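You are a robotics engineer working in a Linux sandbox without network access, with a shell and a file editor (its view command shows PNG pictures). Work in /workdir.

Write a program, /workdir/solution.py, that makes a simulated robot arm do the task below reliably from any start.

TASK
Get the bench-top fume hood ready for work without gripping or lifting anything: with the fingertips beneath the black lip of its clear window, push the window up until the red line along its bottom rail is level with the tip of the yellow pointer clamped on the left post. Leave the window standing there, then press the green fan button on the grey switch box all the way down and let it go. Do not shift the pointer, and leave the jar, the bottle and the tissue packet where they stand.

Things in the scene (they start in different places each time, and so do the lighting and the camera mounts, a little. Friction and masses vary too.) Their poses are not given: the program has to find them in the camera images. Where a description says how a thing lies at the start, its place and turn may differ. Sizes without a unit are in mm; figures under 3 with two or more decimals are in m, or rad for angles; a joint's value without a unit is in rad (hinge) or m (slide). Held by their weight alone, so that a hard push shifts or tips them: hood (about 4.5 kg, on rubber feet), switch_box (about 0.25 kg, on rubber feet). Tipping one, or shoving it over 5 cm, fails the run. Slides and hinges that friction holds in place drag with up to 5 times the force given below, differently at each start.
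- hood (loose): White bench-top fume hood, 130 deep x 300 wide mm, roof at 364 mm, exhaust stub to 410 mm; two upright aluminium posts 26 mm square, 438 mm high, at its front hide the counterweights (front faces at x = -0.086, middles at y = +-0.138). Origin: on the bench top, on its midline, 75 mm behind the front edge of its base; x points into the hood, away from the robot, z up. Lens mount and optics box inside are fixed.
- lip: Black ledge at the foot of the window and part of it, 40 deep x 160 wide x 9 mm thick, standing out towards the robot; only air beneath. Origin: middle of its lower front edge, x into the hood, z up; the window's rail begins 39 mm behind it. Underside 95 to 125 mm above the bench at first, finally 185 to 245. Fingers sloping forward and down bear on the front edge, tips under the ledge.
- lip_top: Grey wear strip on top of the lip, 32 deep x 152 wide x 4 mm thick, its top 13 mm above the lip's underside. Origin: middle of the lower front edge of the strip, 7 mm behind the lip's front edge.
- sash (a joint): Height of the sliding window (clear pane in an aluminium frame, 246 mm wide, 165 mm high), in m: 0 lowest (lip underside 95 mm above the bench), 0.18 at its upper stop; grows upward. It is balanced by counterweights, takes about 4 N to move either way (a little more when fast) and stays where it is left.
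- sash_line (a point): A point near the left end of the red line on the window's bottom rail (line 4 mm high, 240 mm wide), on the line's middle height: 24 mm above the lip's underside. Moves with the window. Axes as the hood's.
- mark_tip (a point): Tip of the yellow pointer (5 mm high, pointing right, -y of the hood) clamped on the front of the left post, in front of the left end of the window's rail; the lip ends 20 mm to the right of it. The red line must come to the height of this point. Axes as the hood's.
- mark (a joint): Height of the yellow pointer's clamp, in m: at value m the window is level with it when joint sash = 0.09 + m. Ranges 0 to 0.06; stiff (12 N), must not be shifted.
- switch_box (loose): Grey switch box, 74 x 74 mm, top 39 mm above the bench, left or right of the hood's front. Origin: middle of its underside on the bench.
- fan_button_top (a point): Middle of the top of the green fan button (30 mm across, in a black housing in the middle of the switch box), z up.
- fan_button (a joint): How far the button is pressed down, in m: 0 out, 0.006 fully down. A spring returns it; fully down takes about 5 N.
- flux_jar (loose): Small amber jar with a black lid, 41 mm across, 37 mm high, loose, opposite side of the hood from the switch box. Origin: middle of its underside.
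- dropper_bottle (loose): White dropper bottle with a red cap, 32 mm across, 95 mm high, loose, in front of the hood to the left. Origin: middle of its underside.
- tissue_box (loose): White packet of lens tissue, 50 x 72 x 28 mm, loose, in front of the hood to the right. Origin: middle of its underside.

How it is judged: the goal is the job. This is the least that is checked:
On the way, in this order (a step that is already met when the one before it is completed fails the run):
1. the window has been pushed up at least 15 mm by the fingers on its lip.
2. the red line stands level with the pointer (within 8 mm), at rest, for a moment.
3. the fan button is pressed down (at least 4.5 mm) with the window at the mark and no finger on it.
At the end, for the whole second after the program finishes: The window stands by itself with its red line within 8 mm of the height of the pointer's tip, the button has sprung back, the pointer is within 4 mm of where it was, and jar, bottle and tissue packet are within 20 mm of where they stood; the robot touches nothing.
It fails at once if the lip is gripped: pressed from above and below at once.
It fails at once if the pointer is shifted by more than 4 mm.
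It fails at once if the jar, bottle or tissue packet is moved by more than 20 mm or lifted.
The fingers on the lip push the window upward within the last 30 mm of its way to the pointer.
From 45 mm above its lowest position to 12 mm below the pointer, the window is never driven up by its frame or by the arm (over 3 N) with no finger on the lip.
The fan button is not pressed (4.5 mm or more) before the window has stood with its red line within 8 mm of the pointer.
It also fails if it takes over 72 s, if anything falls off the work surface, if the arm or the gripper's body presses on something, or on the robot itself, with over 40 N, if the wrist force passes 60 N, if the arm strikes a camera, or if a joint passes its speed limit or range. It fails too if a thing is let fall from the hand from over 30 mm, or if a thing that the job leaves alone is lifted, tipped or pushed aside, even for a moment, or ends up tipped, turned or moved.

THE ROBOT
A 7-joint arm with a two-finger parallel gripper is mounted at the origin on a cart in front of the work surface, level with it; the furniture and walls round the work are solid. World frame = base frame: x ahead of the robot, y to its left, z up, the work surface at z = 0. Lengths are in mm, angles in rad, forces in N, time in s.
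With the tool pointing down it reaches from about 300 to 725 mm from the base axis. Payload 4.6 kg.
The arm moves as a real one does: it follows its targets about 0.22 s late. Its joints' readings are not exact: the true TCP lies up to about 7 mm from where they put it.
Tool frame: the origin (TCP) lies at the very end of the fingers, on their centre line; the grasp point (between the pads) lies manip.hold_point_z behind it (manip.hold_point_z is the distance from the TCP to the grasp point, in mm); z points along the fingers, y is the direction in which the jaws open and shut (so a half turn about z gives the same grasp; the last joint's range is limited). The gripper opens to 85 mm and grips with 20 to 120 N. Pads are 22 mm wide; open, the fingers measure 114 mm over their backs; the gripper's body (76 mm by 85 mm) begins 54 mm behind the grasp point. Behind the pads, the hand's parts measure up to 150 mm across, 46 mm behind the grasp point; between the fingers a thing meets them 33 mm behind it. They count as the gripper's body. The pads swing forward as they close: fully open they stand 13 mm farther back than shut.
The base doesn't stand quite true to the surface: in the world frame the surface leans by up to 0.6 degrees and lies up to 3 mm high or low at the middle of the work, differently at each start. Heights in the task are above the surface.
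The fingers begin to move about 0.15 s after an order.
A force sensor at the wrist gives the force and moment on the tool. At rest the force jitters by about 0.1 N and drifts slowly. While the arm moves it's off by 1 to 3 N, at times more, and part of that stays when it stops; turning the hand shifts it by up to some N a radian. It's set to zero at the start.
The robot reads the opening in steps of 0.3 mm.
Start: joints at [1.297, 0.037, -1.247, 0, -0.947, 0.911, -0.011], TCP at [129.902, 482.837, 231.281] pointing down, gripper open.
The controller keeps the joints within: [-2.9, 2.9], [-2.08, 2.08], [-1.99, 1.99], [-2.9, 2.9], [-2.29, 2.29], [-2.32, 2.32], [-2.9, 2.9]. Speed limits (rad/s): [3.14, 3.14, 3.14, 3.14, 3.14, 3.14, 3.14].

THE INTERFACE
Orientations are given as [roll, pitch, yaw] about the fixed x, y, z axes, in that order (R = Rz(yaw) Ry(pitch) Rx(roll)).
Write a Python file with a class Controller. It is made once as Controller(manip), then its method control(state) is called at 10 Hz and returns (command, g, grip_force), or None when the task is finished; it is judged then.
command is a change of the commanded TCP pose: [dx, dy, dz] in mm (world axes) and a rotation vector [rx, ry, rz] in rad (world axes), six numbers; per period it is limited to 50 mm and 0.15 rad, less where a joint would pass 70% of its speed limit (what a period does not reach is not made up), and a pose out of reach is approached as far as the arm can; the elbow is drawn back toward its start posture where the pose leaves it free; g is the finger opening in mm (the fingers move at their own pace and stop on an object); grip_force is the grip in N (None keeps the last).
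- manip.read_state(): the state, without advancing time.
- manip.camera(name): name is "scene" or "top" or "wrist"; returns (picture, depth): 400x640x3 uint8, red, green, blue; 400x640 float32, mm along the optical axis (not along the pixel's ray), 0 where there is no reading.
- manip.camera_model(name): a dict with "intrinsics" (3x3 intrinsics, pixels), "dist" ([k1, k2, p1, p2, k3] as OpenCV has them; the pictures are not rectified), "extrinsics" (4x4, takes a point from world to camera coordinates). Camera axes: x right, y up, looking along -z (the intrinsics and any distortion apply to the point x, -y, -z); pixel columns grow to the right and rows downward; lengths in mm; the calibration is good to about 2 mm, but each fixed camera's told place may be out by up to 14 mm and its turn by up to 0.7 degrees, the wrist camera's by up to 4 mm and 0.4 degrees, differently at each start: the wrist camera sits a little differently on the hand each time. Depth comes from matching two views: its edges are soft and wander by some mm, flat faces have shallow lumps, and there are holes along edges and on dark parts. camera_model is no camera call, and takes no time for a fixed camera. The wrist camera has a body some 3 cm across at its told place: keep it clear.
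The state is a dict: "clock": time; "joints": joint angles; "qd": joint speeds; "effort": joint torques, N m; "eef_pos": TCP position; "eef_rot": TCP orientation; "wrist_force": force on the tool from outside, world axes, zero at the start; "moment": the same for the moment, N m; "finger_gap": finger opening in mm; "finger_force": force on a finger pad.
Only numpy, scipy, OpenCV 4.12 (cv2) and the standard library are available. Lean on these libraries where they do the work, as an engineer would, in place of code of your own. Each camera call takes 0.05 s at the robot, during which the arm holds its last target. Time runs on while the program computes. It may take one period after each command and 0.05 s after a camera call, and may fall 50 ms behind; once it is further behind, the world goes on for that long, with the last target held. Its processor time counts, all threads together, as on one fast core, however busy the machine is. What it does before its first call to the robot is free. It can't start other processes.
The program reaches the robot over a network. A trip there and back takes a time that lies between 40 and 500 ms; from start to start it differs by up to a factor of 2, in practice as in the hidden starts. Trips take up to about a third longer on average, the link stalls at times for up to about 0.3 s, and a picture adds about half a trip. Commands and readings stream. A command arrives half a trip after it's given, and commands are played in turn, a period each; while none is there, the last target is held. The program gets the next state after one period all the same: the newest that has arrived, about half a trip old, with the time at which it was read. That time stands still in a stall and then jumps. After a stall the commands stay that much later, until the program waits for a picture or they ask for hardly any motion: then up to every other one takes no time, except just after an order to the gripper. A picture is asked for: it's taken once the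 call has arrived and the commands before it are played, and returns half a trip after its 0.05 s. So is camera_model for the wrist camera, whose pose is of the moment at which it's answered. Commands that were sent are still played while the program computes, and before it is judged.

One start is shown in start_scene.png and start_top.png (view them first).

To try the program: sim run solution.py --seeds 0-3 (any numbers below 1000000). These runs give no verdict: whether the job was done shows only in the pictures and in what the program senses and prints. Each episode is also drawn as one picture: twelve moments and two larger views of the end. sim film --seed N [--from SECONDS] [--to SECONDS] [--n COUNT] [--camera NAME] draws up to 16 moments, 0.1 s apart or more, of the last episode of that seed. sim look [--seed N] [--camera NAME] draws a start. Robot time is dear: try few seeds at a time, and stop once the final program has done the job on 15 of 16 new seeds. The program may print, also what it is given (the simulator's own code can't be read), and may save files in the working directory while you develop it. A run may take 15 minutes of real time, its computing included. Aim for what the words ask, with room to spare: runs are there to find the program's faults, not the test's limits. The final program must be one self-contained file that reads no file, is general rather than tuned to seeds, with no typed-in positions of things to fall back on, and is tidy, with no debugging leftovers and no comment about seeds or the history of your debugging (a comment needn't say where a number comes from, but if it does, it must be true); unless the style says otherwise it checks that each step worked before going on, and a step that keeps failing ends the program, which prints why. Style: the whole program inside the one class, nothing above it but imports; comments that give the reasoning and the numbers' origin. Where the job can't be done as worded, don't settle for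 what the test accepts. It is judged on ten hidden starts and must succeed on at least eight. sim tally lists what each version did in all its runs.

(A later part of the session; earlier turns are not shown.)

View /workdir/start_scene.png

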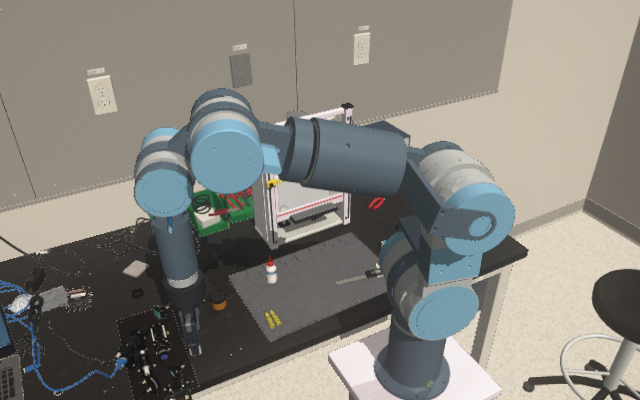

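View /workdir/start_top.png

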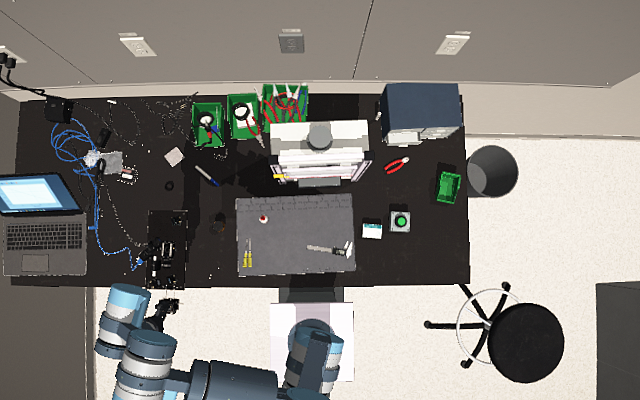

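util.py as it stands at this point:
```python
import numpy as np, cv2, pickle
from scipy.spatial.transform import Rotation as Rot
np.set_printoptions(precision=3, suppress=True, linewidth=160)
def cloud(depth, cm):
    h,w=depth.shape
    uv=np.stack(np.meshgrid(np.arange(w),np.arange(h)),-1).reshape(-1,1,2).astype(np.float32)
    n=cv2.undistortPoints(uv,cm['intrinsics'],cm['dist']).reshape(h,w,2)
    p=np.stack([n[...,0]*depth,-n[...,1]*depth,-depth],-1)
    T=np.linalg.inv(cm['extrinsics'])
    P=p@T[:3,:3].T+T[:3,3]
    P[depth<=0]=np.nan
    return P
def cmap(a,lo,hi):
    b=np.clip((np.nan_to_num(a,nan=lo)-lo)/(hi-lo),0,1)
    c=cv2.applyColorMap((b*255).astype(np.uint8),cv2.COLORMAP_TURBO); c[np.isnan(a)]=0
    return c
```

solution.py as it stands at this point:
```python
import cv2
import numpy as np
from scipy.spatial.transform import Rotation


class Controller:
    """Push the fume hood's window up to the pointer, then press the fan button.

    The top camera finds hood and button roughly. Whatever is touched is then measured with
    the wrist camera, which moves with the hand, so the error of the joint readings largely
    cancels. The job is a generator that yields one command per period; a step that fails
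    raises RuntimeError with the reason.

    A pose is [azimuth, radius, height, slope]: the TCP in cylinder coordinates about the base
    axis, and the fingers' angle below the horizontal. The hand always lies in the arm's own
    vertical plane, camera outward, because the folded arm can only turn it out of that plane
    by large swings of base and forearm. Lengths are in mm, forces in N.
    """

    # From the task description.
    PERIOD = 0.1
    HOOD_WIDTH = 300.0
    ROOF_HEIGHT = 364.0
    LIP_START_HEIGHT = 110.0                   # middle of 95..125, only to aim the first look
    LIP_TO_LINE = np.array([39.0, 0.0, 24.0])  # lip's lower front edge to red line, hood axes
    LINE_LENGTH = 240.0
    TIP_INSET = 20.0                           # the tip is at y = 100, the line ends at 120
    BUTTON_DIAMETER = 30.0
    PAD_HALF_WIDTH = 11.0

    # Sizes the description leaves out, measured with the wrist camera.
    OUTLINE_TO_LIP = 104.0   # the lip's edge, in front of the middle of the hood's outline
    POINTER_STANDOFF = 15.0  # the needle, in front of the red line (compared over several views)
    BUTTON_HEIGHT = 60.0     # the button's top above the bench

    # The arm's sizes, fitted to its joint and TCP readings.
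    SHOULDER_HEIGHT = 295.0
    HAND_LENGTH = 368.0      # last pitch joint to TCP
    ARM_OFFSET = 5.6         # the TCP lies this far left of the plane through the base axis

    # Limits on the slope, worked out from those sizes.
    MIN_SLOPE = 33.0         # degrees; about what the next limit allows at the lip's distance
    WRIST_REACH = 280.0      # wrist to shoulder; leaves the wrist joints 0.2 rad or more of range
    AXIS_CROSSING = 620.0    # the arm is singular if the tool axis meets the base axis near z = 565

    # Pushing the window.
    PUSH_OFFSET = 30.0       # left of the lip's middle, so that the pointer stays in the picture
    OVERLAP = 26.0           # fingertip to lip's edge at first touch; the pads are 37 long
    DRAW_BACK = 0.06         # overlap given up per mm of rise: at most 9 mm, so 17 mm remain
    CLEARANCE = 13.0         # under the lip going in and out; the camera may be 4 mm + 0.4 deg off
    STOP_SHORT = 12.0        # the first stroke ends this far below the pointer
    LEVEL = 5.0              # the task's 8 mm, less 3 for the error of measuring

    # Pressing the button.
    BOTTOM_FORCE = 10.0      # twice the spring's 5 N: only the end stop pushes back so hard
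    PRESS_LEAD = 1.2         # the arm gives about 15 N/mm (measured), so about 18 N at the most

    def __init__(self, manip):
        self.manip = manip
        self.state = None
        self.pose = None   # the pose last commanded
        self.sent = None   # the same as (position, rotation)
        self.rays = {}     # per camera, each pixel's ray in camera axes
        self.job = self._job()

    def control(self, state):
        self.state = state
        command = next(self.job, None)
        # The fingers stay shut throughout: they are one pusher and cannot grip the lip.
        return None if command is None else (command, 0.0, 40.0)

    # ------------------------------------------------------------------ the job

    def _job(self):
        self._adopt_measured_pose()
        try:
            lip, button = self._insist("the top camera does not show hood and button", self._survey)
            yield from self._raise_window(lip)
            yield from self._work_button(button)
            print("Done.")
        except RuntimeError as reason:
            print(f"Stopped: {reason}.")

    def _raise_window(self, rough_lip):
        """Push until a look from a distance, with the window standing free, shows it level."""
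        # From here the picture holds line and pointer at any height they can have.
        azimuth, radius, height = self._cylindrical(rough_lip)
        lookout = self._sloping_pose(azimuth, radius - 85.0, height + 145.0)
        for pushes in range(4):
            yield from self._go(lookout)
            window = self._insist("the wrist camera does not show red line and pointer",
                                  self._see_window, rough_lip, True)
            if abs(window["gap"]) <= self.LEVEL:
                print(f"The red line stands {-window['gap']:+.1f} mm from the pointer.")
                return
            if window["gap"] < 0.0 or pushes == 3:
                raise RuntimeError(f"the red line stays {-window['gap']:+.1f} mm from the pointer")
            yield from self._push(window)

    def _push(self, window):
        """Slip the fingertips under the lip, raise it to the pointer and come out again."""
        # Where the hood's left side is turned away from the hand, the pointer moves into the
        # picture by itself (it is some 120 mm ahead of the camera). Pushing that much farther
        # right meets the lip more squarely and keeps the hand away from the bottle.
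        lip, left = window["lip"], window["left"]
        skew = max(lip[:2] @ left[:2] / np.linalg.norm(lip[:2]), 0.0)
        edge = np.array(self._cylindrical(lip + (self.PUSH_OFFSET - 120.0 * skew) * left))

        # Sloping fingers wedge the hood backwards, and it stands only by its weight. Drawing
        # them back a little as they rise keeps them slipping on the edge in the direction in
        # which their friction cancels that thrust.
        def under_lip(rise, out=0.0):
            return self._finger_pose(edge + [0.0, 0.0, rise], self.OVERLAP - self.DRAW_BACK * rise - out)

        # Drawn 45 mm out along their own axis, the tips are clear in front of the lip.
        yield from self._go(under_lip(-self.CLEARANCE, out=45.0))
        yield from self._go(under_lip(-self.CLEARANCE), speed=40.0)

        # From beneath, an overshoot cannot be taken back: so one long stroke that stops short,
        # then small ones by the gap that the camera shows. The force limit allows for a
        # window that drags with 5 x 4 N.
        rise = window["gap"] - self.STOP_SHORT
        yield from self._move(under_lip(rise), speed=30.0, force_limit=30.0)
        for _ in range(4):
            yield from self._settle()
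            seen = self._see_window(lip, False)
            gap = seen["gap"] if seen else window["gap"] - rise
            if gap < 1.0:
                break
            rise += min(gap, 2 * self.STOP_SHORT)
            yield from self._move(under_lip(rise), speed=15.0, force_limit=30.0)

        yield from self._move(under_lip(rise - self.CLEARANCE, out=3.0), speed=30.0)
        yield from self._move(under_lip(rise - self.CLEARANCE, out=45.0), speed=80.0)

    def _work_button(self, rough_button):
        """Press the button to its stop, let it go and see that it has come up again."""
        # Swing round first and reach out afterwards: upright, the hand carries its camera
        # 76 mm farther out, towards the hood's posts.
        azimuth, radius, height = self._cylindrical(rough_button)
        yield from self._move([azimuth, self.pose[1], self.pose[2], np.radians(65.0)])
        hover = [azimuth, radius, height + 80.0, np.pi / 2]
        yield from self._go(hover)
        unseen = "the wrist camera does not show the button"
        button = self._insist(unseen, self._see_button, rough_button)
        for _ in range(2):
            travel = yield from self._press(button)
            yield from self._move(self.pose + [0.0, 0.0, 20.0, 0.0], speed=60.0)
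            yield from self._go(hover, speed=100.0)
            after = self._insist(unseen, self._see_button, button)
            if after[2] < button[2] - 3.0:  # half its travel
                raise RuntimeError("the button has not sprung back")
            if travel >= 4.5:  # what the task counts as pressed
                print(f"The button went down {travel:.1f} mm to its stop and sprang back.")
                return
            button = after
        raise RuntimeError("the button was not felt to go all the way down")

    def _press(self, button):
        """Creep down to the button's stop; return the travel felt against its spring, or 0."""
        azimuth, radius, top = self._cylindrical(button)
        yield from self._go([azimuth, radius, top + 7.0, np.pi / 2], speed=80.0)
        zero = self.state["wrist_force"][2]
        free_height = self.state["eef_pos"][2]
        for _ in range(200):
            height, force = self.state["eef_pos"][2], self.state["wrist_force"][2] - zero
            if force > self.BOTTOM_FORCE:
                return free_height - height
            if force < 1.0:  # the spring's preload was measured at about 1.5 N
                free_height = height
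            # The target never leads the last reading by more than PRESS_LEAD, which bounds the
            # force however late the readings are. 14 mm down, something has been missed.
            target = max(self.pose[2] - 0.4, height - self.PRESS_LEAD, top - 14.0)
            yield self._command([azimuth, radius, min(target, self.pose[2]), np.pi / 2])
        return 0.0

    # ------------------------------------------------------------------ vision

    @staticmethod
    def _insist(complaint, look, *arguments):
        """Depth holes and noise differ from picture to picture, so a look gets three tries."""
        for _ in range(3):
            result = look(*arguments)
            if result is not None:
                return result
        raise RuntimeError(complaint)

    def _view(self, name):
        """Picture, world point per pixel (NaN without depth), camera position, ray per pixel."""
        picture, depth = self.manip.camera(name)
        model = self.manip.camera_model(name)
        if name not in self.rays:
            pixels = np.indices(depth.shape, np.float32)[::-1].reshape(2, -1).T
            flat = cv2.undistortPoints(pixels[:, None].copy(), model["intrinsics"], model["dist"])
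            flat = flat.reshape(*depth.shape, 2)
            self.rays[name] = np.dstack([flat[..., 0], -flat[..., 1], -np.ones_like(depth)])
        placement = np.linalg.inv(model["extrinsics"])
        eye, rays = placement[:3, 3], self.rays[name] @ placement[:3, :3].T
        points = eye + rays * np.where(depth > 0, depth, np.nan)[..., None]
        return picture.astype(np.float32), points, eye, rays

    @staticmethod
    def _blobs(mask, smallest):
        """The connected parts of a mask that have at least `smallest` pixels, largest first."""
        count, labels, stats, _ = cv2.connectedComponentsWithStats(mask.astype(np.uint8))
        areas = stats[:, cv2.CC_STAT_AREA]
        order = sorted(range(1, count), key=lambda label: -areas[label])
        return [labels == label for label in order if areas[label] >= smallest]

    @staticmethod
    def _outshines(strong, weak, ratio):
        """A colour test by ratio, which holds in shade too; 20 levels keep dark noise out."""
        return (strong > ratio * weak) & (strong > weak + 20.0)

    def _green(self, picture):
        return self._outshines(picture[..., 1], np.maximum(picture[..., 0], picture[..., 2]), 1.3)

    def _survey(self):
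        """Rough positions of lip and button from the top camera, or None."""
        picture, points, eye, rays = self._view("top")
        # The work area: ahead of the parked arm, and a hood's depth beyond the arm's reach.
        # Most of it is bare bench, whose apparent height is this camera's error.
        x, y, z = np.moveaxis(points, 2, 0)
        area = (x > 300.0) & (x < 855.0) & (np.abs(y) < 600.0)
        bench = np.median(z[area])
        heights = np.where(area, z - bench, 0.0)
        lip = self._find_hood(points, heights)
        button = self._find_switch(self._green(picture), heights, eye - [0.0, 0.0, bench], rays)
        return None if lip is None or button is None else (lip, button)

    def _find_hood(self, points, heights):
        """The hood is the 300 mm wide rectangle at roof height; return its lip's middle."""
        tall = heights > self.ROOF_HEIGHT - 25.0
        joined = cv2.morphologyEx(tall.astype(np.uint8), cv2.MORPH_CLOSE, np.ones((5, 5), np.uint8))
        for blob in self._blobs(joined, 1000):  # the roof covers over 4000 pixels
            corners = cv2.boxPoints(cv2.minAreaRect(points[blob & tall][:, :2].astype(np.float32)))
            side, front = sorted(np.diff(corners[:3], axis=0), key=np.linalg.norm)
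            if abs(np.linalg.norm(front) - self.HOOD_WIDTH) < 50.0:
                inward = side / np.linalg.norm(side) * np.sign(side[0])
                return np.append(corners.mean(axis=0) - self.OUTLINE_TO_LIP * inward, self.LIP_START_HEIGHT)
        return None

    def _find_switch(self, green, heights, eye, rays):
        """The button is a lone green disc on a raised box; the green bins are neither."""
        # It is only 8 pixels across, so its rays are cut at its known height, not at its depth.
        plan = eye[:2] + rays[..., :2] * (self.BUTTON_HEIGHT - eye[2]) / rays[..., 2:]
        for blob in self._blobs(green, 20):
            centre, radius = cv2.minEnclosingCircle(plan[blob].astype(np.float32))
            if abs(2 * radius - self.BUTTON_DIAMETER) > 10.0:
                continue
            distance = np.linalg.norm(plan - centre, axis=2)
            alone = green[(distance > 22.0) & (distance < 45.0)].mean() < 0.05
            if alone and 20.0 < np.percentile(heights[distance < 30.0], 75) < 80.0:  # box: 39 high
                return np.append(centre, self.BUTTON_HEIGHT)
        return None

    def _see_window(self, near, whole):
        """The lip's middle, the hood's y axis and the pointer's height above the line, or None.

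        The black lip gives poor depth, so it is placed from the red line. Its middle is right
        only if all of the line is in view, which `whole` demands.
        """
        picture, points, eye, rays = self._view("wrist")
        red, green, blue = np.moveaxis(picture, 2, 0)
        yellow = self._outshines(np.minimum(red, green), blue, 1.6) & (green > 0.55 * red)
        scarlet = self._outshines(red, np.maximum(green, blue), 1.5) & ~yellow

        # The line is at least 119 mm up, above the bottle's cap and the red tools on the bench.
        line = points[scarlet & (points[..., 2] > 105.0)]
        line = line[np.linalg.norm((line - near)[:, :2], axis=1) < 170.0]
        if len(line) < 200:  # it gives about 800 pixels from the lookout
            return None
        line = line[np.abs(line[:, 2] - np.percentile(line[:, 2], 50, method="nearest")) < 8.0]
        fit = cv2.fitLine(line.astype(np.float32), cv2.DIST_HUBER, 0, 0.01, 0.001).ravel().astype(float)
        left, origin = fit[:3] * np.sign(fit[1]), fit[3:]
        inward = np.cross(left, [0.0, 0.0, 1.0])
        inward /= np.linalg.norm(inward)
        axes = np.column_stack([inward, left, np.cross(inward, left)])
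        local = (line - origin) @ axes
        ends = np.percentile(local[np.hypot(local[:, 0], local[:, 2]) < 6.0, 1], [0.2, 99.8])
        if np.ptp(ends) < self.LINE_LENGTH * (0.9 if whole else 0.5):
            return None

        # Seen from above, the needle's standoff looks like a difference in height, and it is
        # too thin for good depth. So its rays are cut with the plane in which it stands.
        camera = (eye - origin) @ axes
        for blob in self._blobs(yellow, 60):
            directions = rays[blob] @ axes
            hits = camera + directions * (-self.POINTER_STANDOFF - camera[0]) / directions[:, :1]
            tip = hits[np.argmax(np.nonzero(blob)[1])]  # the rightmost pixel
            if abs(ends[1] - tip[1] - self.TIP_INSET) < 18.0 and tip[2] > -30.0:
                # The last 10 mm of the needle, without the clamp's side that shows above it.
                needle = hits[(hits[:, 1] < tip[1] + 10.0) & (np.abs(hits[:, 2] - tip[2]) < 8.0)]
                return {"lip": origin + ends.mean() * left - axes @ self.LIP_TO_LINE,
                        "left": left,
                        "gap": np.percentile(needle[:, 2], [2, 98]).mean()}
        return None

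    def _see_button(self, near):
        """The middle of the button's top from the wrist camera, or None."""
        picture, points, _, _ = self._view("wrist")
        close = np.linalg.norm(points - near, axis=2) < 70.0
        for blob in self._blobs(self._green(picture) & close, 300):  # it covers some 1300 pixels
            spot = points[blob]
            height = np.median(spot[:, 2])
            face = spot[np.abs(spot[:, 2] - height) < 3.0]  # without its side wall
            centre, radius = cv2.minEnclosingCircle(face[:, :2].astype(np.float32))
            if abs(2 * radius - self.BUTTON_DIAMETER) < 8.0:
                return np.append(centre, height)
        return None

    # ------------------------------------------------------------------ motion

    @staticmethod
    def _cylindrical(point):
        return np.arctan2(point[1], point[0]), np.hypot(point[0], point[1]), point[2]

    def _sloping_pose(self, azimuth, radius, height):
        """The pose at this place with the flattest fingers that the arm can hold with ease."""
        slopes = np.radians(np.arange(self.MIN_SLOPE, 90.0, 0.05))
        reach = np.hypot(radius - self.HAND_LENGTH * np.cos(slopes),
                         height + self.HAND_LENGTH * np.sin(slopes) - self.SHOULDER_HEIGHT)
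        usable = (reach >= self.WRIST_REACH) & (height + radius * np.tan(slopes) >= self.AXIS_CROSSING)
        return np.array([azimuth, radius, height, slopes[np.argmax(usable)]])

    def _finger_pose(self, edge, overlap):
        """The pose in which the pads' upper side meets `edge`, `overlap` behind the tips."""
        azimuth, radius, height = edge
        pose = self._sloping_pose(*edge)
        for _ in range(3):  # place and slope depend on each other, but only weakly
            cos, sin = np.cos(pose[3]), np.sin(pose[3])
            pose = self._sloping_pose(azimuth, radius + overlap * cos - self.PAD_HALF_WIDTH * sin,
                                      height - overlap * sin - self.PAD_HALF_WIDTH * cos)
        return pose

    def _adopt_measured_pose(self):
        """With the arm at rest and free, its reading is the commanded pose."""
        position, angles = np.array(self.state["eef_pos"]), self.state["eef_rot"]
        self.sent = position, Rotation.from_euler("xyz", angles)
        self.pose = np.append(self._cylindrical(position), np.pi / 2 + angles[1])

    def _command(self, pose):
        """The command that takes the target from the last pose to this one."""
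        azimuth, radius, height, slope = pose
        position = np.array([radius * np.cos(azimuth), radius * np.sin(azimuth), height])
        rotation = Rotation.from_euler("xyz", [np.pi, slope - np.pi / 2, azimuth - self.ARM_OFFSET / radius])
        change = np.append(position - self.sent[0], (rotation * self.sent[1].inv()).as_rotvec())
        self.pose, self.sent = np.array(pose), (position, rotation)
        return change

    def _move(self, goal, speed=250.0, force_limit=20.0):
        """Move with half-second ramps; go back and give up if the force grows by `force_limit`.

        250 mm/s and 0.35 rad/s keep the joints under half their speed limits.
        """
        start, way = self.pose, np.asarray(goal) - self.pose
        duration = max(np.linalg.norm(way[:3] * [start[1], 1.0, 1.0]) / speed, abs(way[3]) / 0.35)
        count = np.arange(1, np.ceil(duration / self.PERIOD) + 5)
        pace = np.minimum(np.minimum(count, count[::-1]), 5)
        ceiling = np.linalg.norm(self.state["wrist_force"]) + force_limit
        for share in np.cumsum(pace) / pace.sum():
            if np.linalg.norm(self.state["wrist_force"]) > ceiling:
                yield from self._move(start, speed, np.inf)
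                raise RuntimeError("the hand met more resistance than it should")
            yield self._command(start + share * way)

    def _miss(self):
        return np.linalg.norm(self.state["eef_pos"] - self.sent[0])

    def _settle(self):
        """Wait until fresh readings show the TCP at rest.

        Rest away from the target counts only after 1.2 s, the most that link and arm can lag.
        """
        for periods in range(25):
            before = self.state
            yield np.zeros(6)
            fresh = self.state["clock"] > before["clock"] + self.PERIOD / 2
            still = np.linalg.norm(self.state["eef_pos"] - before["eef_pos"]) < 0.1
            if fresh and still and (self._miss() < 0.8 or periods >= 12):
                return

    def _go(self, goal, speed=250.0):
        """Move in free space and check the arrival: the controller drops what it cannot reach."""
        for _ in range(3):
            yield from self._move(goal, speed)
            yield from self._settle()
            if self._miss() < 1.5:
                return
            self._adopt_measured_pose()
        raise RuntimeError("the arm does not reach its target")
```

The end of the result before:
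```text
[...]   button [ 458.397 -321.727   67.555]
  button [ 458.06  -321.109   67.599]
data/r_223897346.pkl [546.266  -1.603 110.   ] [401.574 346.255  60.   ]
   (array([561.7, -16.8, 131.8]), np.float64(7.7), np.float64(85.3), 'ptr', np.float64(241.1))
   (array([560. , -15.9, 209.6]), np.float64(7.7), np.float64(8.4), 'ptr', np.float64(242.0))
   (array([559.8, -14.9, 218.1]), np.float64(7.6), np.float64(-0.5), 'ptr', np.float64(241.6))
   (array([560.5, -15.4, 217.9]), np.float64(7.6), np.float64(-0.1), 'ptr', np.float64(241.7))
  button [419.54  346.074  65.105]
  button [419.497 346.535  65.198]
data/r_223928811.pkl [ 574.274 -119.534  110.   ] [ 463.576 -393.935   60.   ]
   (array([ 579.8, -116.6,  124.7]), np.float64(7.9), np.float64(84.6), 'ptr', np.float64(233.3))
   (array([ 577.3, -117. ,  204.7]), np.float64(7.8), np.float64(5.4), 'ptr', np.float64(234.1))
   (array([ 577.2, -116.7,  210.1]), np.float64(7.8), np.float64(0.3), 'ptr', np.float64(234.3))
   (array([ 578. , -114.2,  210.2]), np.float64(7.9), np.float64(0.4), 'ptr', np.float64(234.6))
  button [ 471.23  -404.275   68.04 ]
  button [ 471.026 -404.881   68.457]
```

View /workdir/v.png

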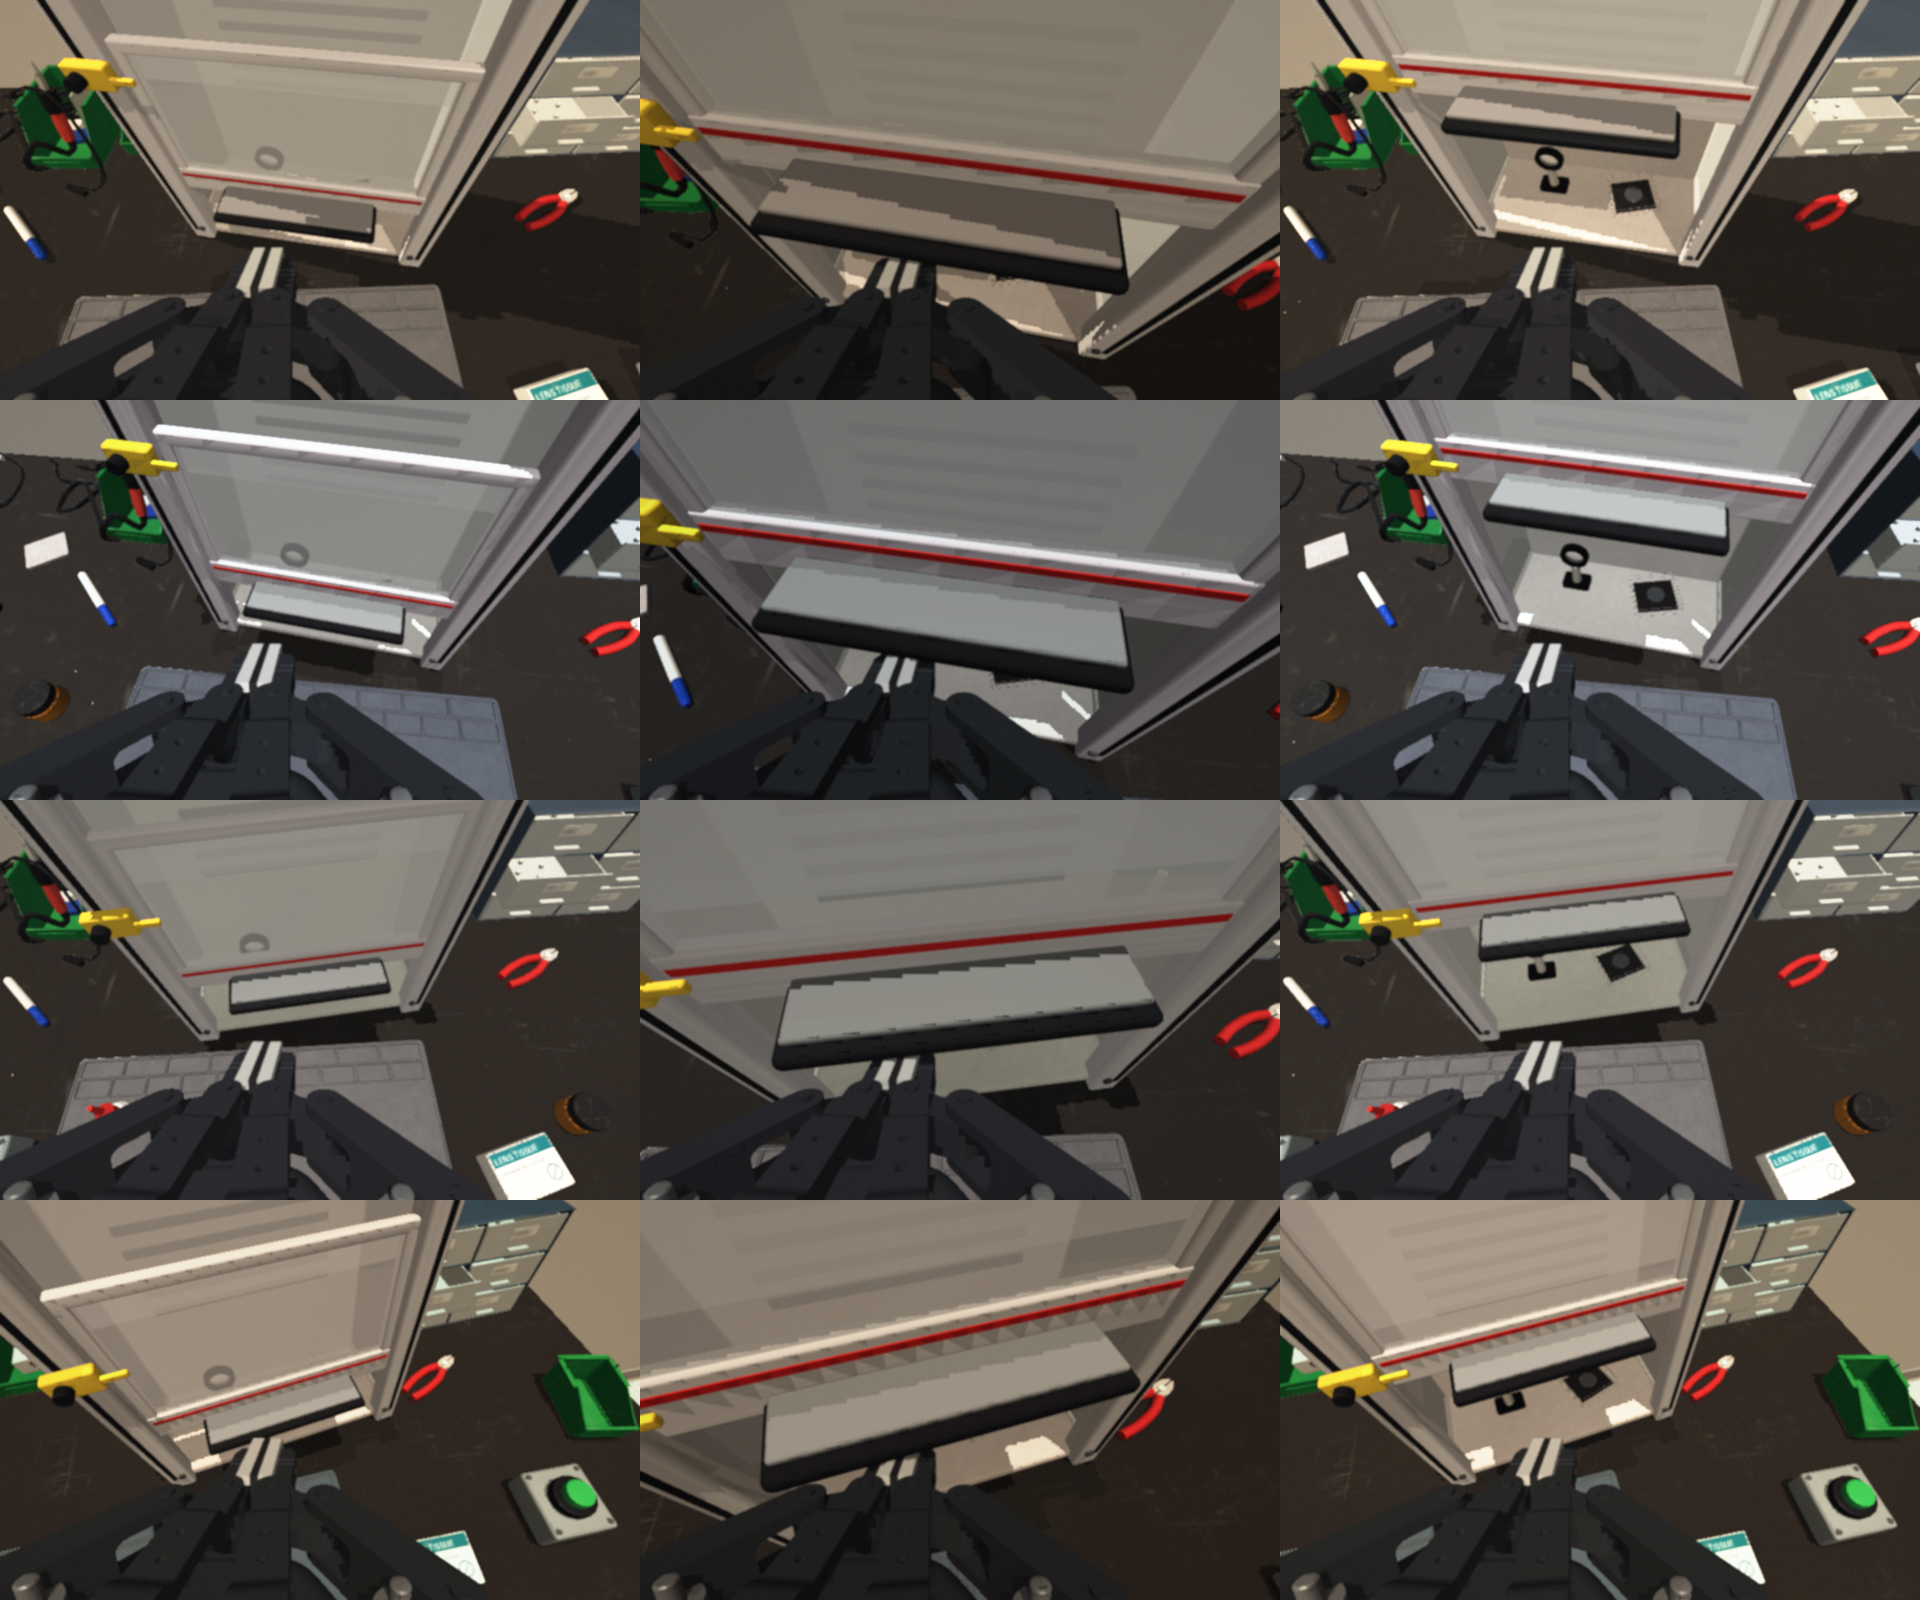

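```bash
cd /workdir; python3 - <<'E'
s=open('solution.py').read()
def rep(a,b):
    global s
    assert s.count(a)==1,a
    s=s.replace(a,b)
a=s.index("        # Where the hood's left side"); b=s.index("        # Sloping fingers wedge")
s=s[:a]+'''        # The pointer is some 120 mm ahead of the camera, so a hood that stands askew to the hand
        # moves it across the picture. Shifting along the lip makes up for that and meets the lip
        # more squarely. 45 mm left of the middle, the fingers are still 20 mm from its end.
        lip, left = window["lip"], window["left"]
        skew = lip[:2] @ left[:2] / np.linalg.norm(lip[:2])
        edge = np.array(self._cylindrical(lip + min(self.PUSH_OFFSET - 120.0 * skew, 45.0) * left))

'''+s[b:]
rep("""            seen = self._see_window(lip, False)
            gap = seen["gap"] if seen else window["gap"] - rise
""","""            gap = self._insist("the red line is lost from view", self._see_window, lip, window)["gap"]
""")
rep("self._see_window, rough_lip, True)","self._see_window, rough_lip)")
rep("def _see_window(self, near, whole):","def _see_window(self, near, overview=None):")
rep("""        The black lip gives poor depth, so it is placed from the red line. Its middle is right
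        only if all of the line is in view, which `whole` demands.
""","""        The black lip gives poor depth, so it is placed from the red line. The pointer and all
        of the line must be in view, unless `overview`, an earlier full result, fills the gaps.
""")
rep("""(0.9 if whole else 0.5):
            return None
""","""(0.5 if overview else 0.9):
            return None
        lip = origin + ends.mean() * left - axes @ self.LIP_TO_LINE
""")
rep("""                return {"lip": origin + ends.mean() * left - axes @ self.LIP_TO_LINE,
                        "left": left,
                        "gap": np.percentile(needle[:, 2], [2, 98]).mean()}
        return None
""","""                return {"lip": lip, "left": left, "gap": np.percentile(needle[:, 2], [2, 98]).mean()}
        if overview:
            return {"lip": lip, "left": left, "gap": overview["gap"] - (lip[2] - overview["lip"][2])}
        return None
""")
rep("""    CLEARANCE = 13.0         # under the lip going in and out; the camera may be 4 mm + 0.4 deg off
    STOP_SHORT = 12.0        # the first stroke ends this far below the pointer
""","""    CLEARANCE = 16.0         # under the lip, going in and out
    STOP_SHORT = 15.0        # the first stroke ends this far below the pointer. Both are about
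                             # twice what the camera's 4 mm and 0.4 degrees can do to the touch
""")
rep("leaves the wrist joints 0.2 rad or more of range","near 245 the folded wrist meets its joint limits")
rep("the roof covers over 4000 pixels","the roof covers some 3500 pixels")
rep("some 1300 pixels","some 1400 pixels")
open('solution.py','w').write(s)
E
cat > off2.py <<'E'
from util import *
import glob
from solution import Controller
class M:
    def camera(s,n): return s.p[1],s.p[2]
    def camera_model(s,n): return s.p[3]
for f in sorted(glob.glob('data/r_*')):
    log,pics=pickle.load(open(f,'rb')); c=Controller(M()); c.manip.p=pics[0]; lip,b=c._survey(); c.manip.p=pics[1]; w=c._see_window(lip); out=[]
    for p in pics[2:4]:
        c.manip.p=p; a=c._see_window(w['lip'],w)['gap']
        im=p[1].copy(); im[:,:130]=100; c.manip.p=(p[0],im)+p[2:]; out.append((a,c._see_window(w['lip'],w)['gap']))
    print(np.round(out,1).ravel())
E
python3 off2.py; sim run solution.py --seeds 1000-1003
```

```text
[17.3 17.2  0.3 -2. ]
[12.7 13.   0.1  0.3]
[15.9 13.6 -0.2 -1.4]
[12.2 11.6  0.3 -0.6]
[13.2  9.8  0.3 -1.5]
[10.6 10.3  0.2 -0.3]
[11.3 11.5 -0.2  0.2]
[13.6 10.7  0.1 -3. ]
[11.6  9.1 -0.1 -2.6]
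[ 8.4  7.1 -0.5 -1.4]
[ 5.4  4.4  0.3 -1.1]
seed 1000: ran (36.91 s, 0.12 s of it while the program computed)
  peaks (forces smoothed over 0.04 s; joint_speed as a share of its limit): {'wrist_N': 15.48, 'joint_speed': 0.41}
  printed:
    The red line stands +1.1 mm from the pointer.
    The button went down 6.4 mm to its stop and sprang back.
    Done.
seed 1001: ran (38.97 s, 0.07 s of it while the program computed)
  peaks (forces smoothed over 0.04 s; joint_speed as a share of its limit): {'wrist_N': 16.67, 'joint_speed': 0.38}
  printed:
    The red line stands -0.4 mm from the pointer.
    The button went down 6.2 mm to its stop and sprang back.
    Done.
seed 1002: ran (41.42 s, 0.06 s of it while the program computed)
  peaks (forces smoothed over 0.04 s; joint_speed as a share of its limit): {'wrist_N': 15.1, 'joint_speed': 0.38}
  printed:
    The red line stands -0.5 mm from the pointer.
    The button went down 6.3 mm to its stop and sprang back.
    Done.
seed 1003: ran (39.21 s, 0.05 s of it while the program computed)
  peaks (forces smoothed over 0.04 s; joint_speed as a share of its limit): {'wrist_N': 17.56, 'joint_speed': 0.4}
  printed:
    The red line stands -0.6 mm from the pointer.
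    The button went down 6.3 mm to its stop and sprang back.
    Done.
seed 1000 drawn, picture: /workdir/pics/film_18_1000.png
seed 1001 drawn, picture: /workdir/pics/film_18_1001.png
seed 1002 drawn, picture: /workdir/pics/film_18_1002.png
seed 1003 drawn, picture: /workdir/pics/film_18_1003.png
4 run
```

View /workdir/pics/film_18_1002.png

```bash
cd /workdir; sim film --seed 1001 --from 5 --to 22 --n 16 --camera wrist; sed -n 1,175p solution.py
```

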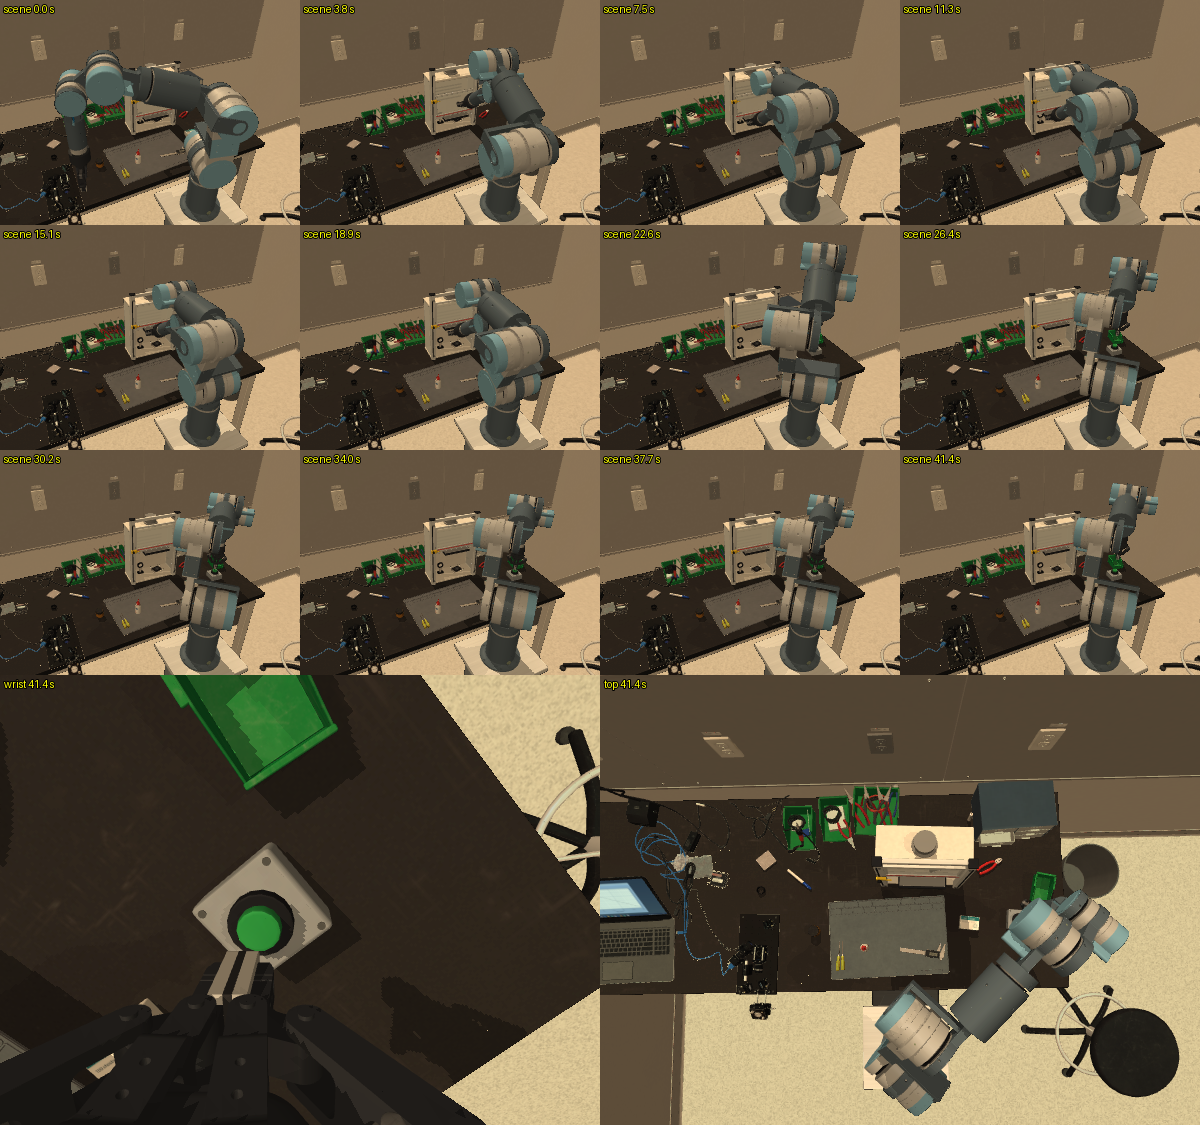

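```text
picture: /workdir/pics/part_0_1001.png
import cv2
import numpy as np
from scipy.spatial.transform import Rotation


class Controller:
    """Push the fume hood's window up to the pointer, then press the fan button.

    The top camera finds hood and button roughly. Whatever is touched is then measured with
    the wrist camera, which moves with the hand, so the error of the joint readings largely
    cancels. The job is a generator that yields one command per period; a step that fails
    raises RuntimeError with the reason.

    A pose is [azimuth, radius, height, slope]: the TCP in cylinder coordinates about the base
    axis, and the fingers' angle below the horizontal. The hand always lies in the arm's own
    vertical plane, camera outward, because the folded arm can only turn it out of that plane
    by large swings of base and forearm. Lengths are in mm, forces in N.
    """

    # From the task description.
    PERIOD = 0.1
    HOOD_WIDTH = 300.0
    ROOF_HEIGHT = 364.0
    LIP_START_HEIGHT = 110.0                   # middle of 95..125, only to aim the first look
    LIP_TO_LINE = np.array([39.0, 0.0, 24.0])  # lip's lower front edge to red line, hood axes
    LINE_LENGTH = 240.0
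    TIP_INSET = 20.0                           # the tip is at y = 100, the line ends at 120
    BUTTON_DIAMETER = 30.0
    PAD_HALF_WIDTH = 11.0

    # Sizes the description leaves out, measured with the wrist camera.
    OUTLINE_TO_LIP = 104.0   # the lip's edge, in front of the middle of the hood's outline
    POINTER_STANDOFF = 15.0  # the needle, in front of the red line (compared over several views)
    BUTTON_HEIGHT = 60.0     # the button's top above the bench

    # The arm's sizes, fitted to its joint and TCP readings.
    SHOULDER_HEIGHT = 295.0
    HAND_LENGTH = 368.0      # last pitch joint to TCP
    ARM_OFFSET = 5.6         # the TCP lies this far left of the plane through the base axis

    # Limits on the slope, worked out from those sizes.
    MIN_SLOPE = 33.0         # degrees; about what the next limit allows at the lip's distance
    WRIST_REACH = 280.0      # wrist to shoulder; near 245 the folded wrist meets its joint limits
    AXIS_CROSSING = 620.0    # the arm is singular if the tool axis meets the base axis near z = 565

    # Pushing the window.
    PUSH_OFFSET = 30.0       # left of the lip's middle, so that the pointer stays in the picture
    OVERLAP = 26.0           # fingertip to lip's edge at first touch; the pads are 37 long
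    DRAW_BACK = 0.06         # overlap given up per mm of rise: at most 9 mm, so 17 mm remain
    CLEARANCE = 16.0         # under the lip, going in and out
    STOP_SHORT = 15.0        # the first stroke ends this far below the pointer. Both are about
                             # twice what the camera's 4 mm and 0.4 degrees can do to the touch
    LEVEL = 5.0              # the task's 8 mm, less 3 for the error of measuring

    # Pressing the button.
    BOTTOM_FORCE = 10.0      # twice the spring's 5 N: only the end stop pushes back so hard
    PRESS_LEAD = 1.2         # the arm gives about 15 N/mm (measured), so about 18 N at the most

    def __init__(self, manip):
        self.manip = manip
        self.state = None
        self.pose = None   # the pose last commanded
        self.sent = None   # the same as (position, rotation)
        self.rays = {}     # per camera, each pixel's ray in camera axes
        self.job = self._job()

    def control(self, state):
        self.state = state
        command = next(self.job, None)
        # The fingers stay shut throughout: they are one pusher and cannot grip the lip.
        return None if command is None else (command, 0.0, 40.0)

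    # ------------------------------------------------------------------ the job

    def _job(self):
        self._adopt_measured_pose()
        try:
            lip, button = self._insist("the top camera does not show hood and button", self._survey)
            yield from self._raise_window(lip)
            yield from self._work_button(button)
            print("Done.")
        except RuntimeError as reason:
            print(f"Stopped: {reason}.")

    def _raise_window(self, rough_lip):
        """Push until a look from a distance, with the window standing free, shows it level."""
        # From here the picture holds line and pointer at any height they can have.
        azimuth, radius, height = self._cylindrical(rough_lip)
        lookout = self._sloping_pose(azimuth, radius - 85.0, height + 145.0)
        for pushes in range(4):
            yield from self._go(lookout)
            window = self._insist("the wrist camera does not show red line and pointer",
                                  self._see_window, rough_lip)
            if abs(window["gap"]) <= self.LEVEL:
                print(f"The red line stands {-window['gap']:+.1f} mm from the pointer.")
                return
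            if window["gap"] < 0.0 or pushes == 3:
                raise RuntimeError(f"the red line stays {-window['gap']:+.1f} mm from the pointer")
            yield from self._push(window)

    def _push(self, window):
        """Slip the fingertips under the lip, raise it to the pointer and come out again."""
        # The pointer is some 120 mm ahead of the camera, so a hood that stands askew to the hand
        # moves it across the picture. Shifting along the lip makes up for that and meets the lip
        # more squarely. 45 mm left of the middle, the fingers are still 20 mm from its end.
        lip, left = window["lip"], window["left"]
        skew = lip[:2] @ left[:2] / np.linalg.norm(lip[:2])
        edge = np.array(self._cylindrical(lip + min(self.PUSH_OFFSET - 120.0 * skew, 45.0) * left))

        # Sloping fingers wedge the hood backwards, and it stands only by its weight. Drawing
        # them back a little as they rise keeps them slipping on the edge in the direction in
        # which their friction cancels that thrust.
        def under_lip(rise, out=0.0):
            return self._finger_pose(edge + [0.0, 0.0, rise], self.OVERLAP - self.DRAW_BACK * rise - out)

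        # Drawn 45 mm out along their own axis, the tips are clear in front of the lip.
        yield from self._go(under_lip(-self.CLEARANCE, out=45.0))
        yield from self._go(under_lip(-self.CLEARANCE), speed=40.0)

        # From beneath, an overshoot cannot be taken back: so one long stroke that stops short,
        # then small ones by the gap that the camera shows. The force limit allows for a
        # window that drags with 5 x 4 N.
        rise = window["gap"] - self.STOP_SHORT
        yield from self._move(under_lip(rise), speed=30.0, force_limit=30.0)
        for _ in range(4):
            yield from self._settle()
            gap = self._insist("the red line is lost from view", self._see_window, lip, window)["gap"]
            if gap < 1.0:
                break
            rise += min(gap, 2 * self.STOP_SHORT)
            yield from self._move(under_lip(rise), speed=15.0, force_limit=30.0)

        yield from self._move(under_lip(rise - self.CLEARANCE, out=3.0), speed=30.0)
        yield from self._move(under_lip(rise - self.CLEARANCE, out=45.0), speed=80.0)

    def _work_button(self, rough_button):
        """Press the button to its stop, let it go and see that it has come up again."""
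        # Swing round first and reach out afterwards: upright, the hand carries its camera
        # 76 mm farther out, towards the hood's posts.
        azimuth, radius, height = self._cylindrical(rough_button)
        yield from self._move([azimuth, self.pose[1], self.pose[2], np.radians(65.0)])
        hover = [azimuth, radius, height + 80.0, np.pi / 2]
        yield from self._go(hover)
        unseen = "the wrist camera does not show the button"
        button = self._insist(unseen, self._see_button, rough_button)
        for _ in range(2):
            travel = yield from self._press(button)
            yield from self._move(self.pose + [0.0, 0.0, 20.0, 0.0], speed=60.0)
            yield from self._go(hover, speed=100.0)
            after = self._insist(unseen, self._see_button, button)
            if after[2] < button[2] - 3.0:  # half its travel
                raise RuntimeError("the button has not sprung back")
            if travel >= 4.5:  # what the task counts as pressed
                print(f"The button went down {travel:.1f} mm to its stop and sprang back.")
                return
            button = after
        raise RuntimeError("the button was not felt to go all the way down")

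    def _press(self, button):
        """Creep down to the button's stop; return the travel felt against its spring, or 0."""
        azimuth, radius, top = self._cylindrical(button)
        yield from self._go([azimuth, radius, top + 7.0, np.pi / 2], speed=80.0)
        zero = self.state["wrist_force"][2]
        free_height = self.state["eef_pos"][2]
        for _ in range(200):
            height, force = self.state["eef_pos"][2], self.state["wrist_force"][2] - zero
            if force > self.BOTTOM_FORCE:
                return free_height - height
            if force < 1.0:  # the spring's preload was measured at about 1.5 N
                free_height = height
            # The target never leads the last reading by more than PRESS_LEAD, which bounds the
            # force however late the readings are. 14 mm down, something has been missed.
            target = max(self.pose[2] - 0.4, height - self.PRESS_LEAD, top - 14.0)
            yield self._command([azimuth, radius, min(target, self.pose[2]), np.pi / 2])
        return 0.0
```

View /workdir/pics/part_0_1001.png

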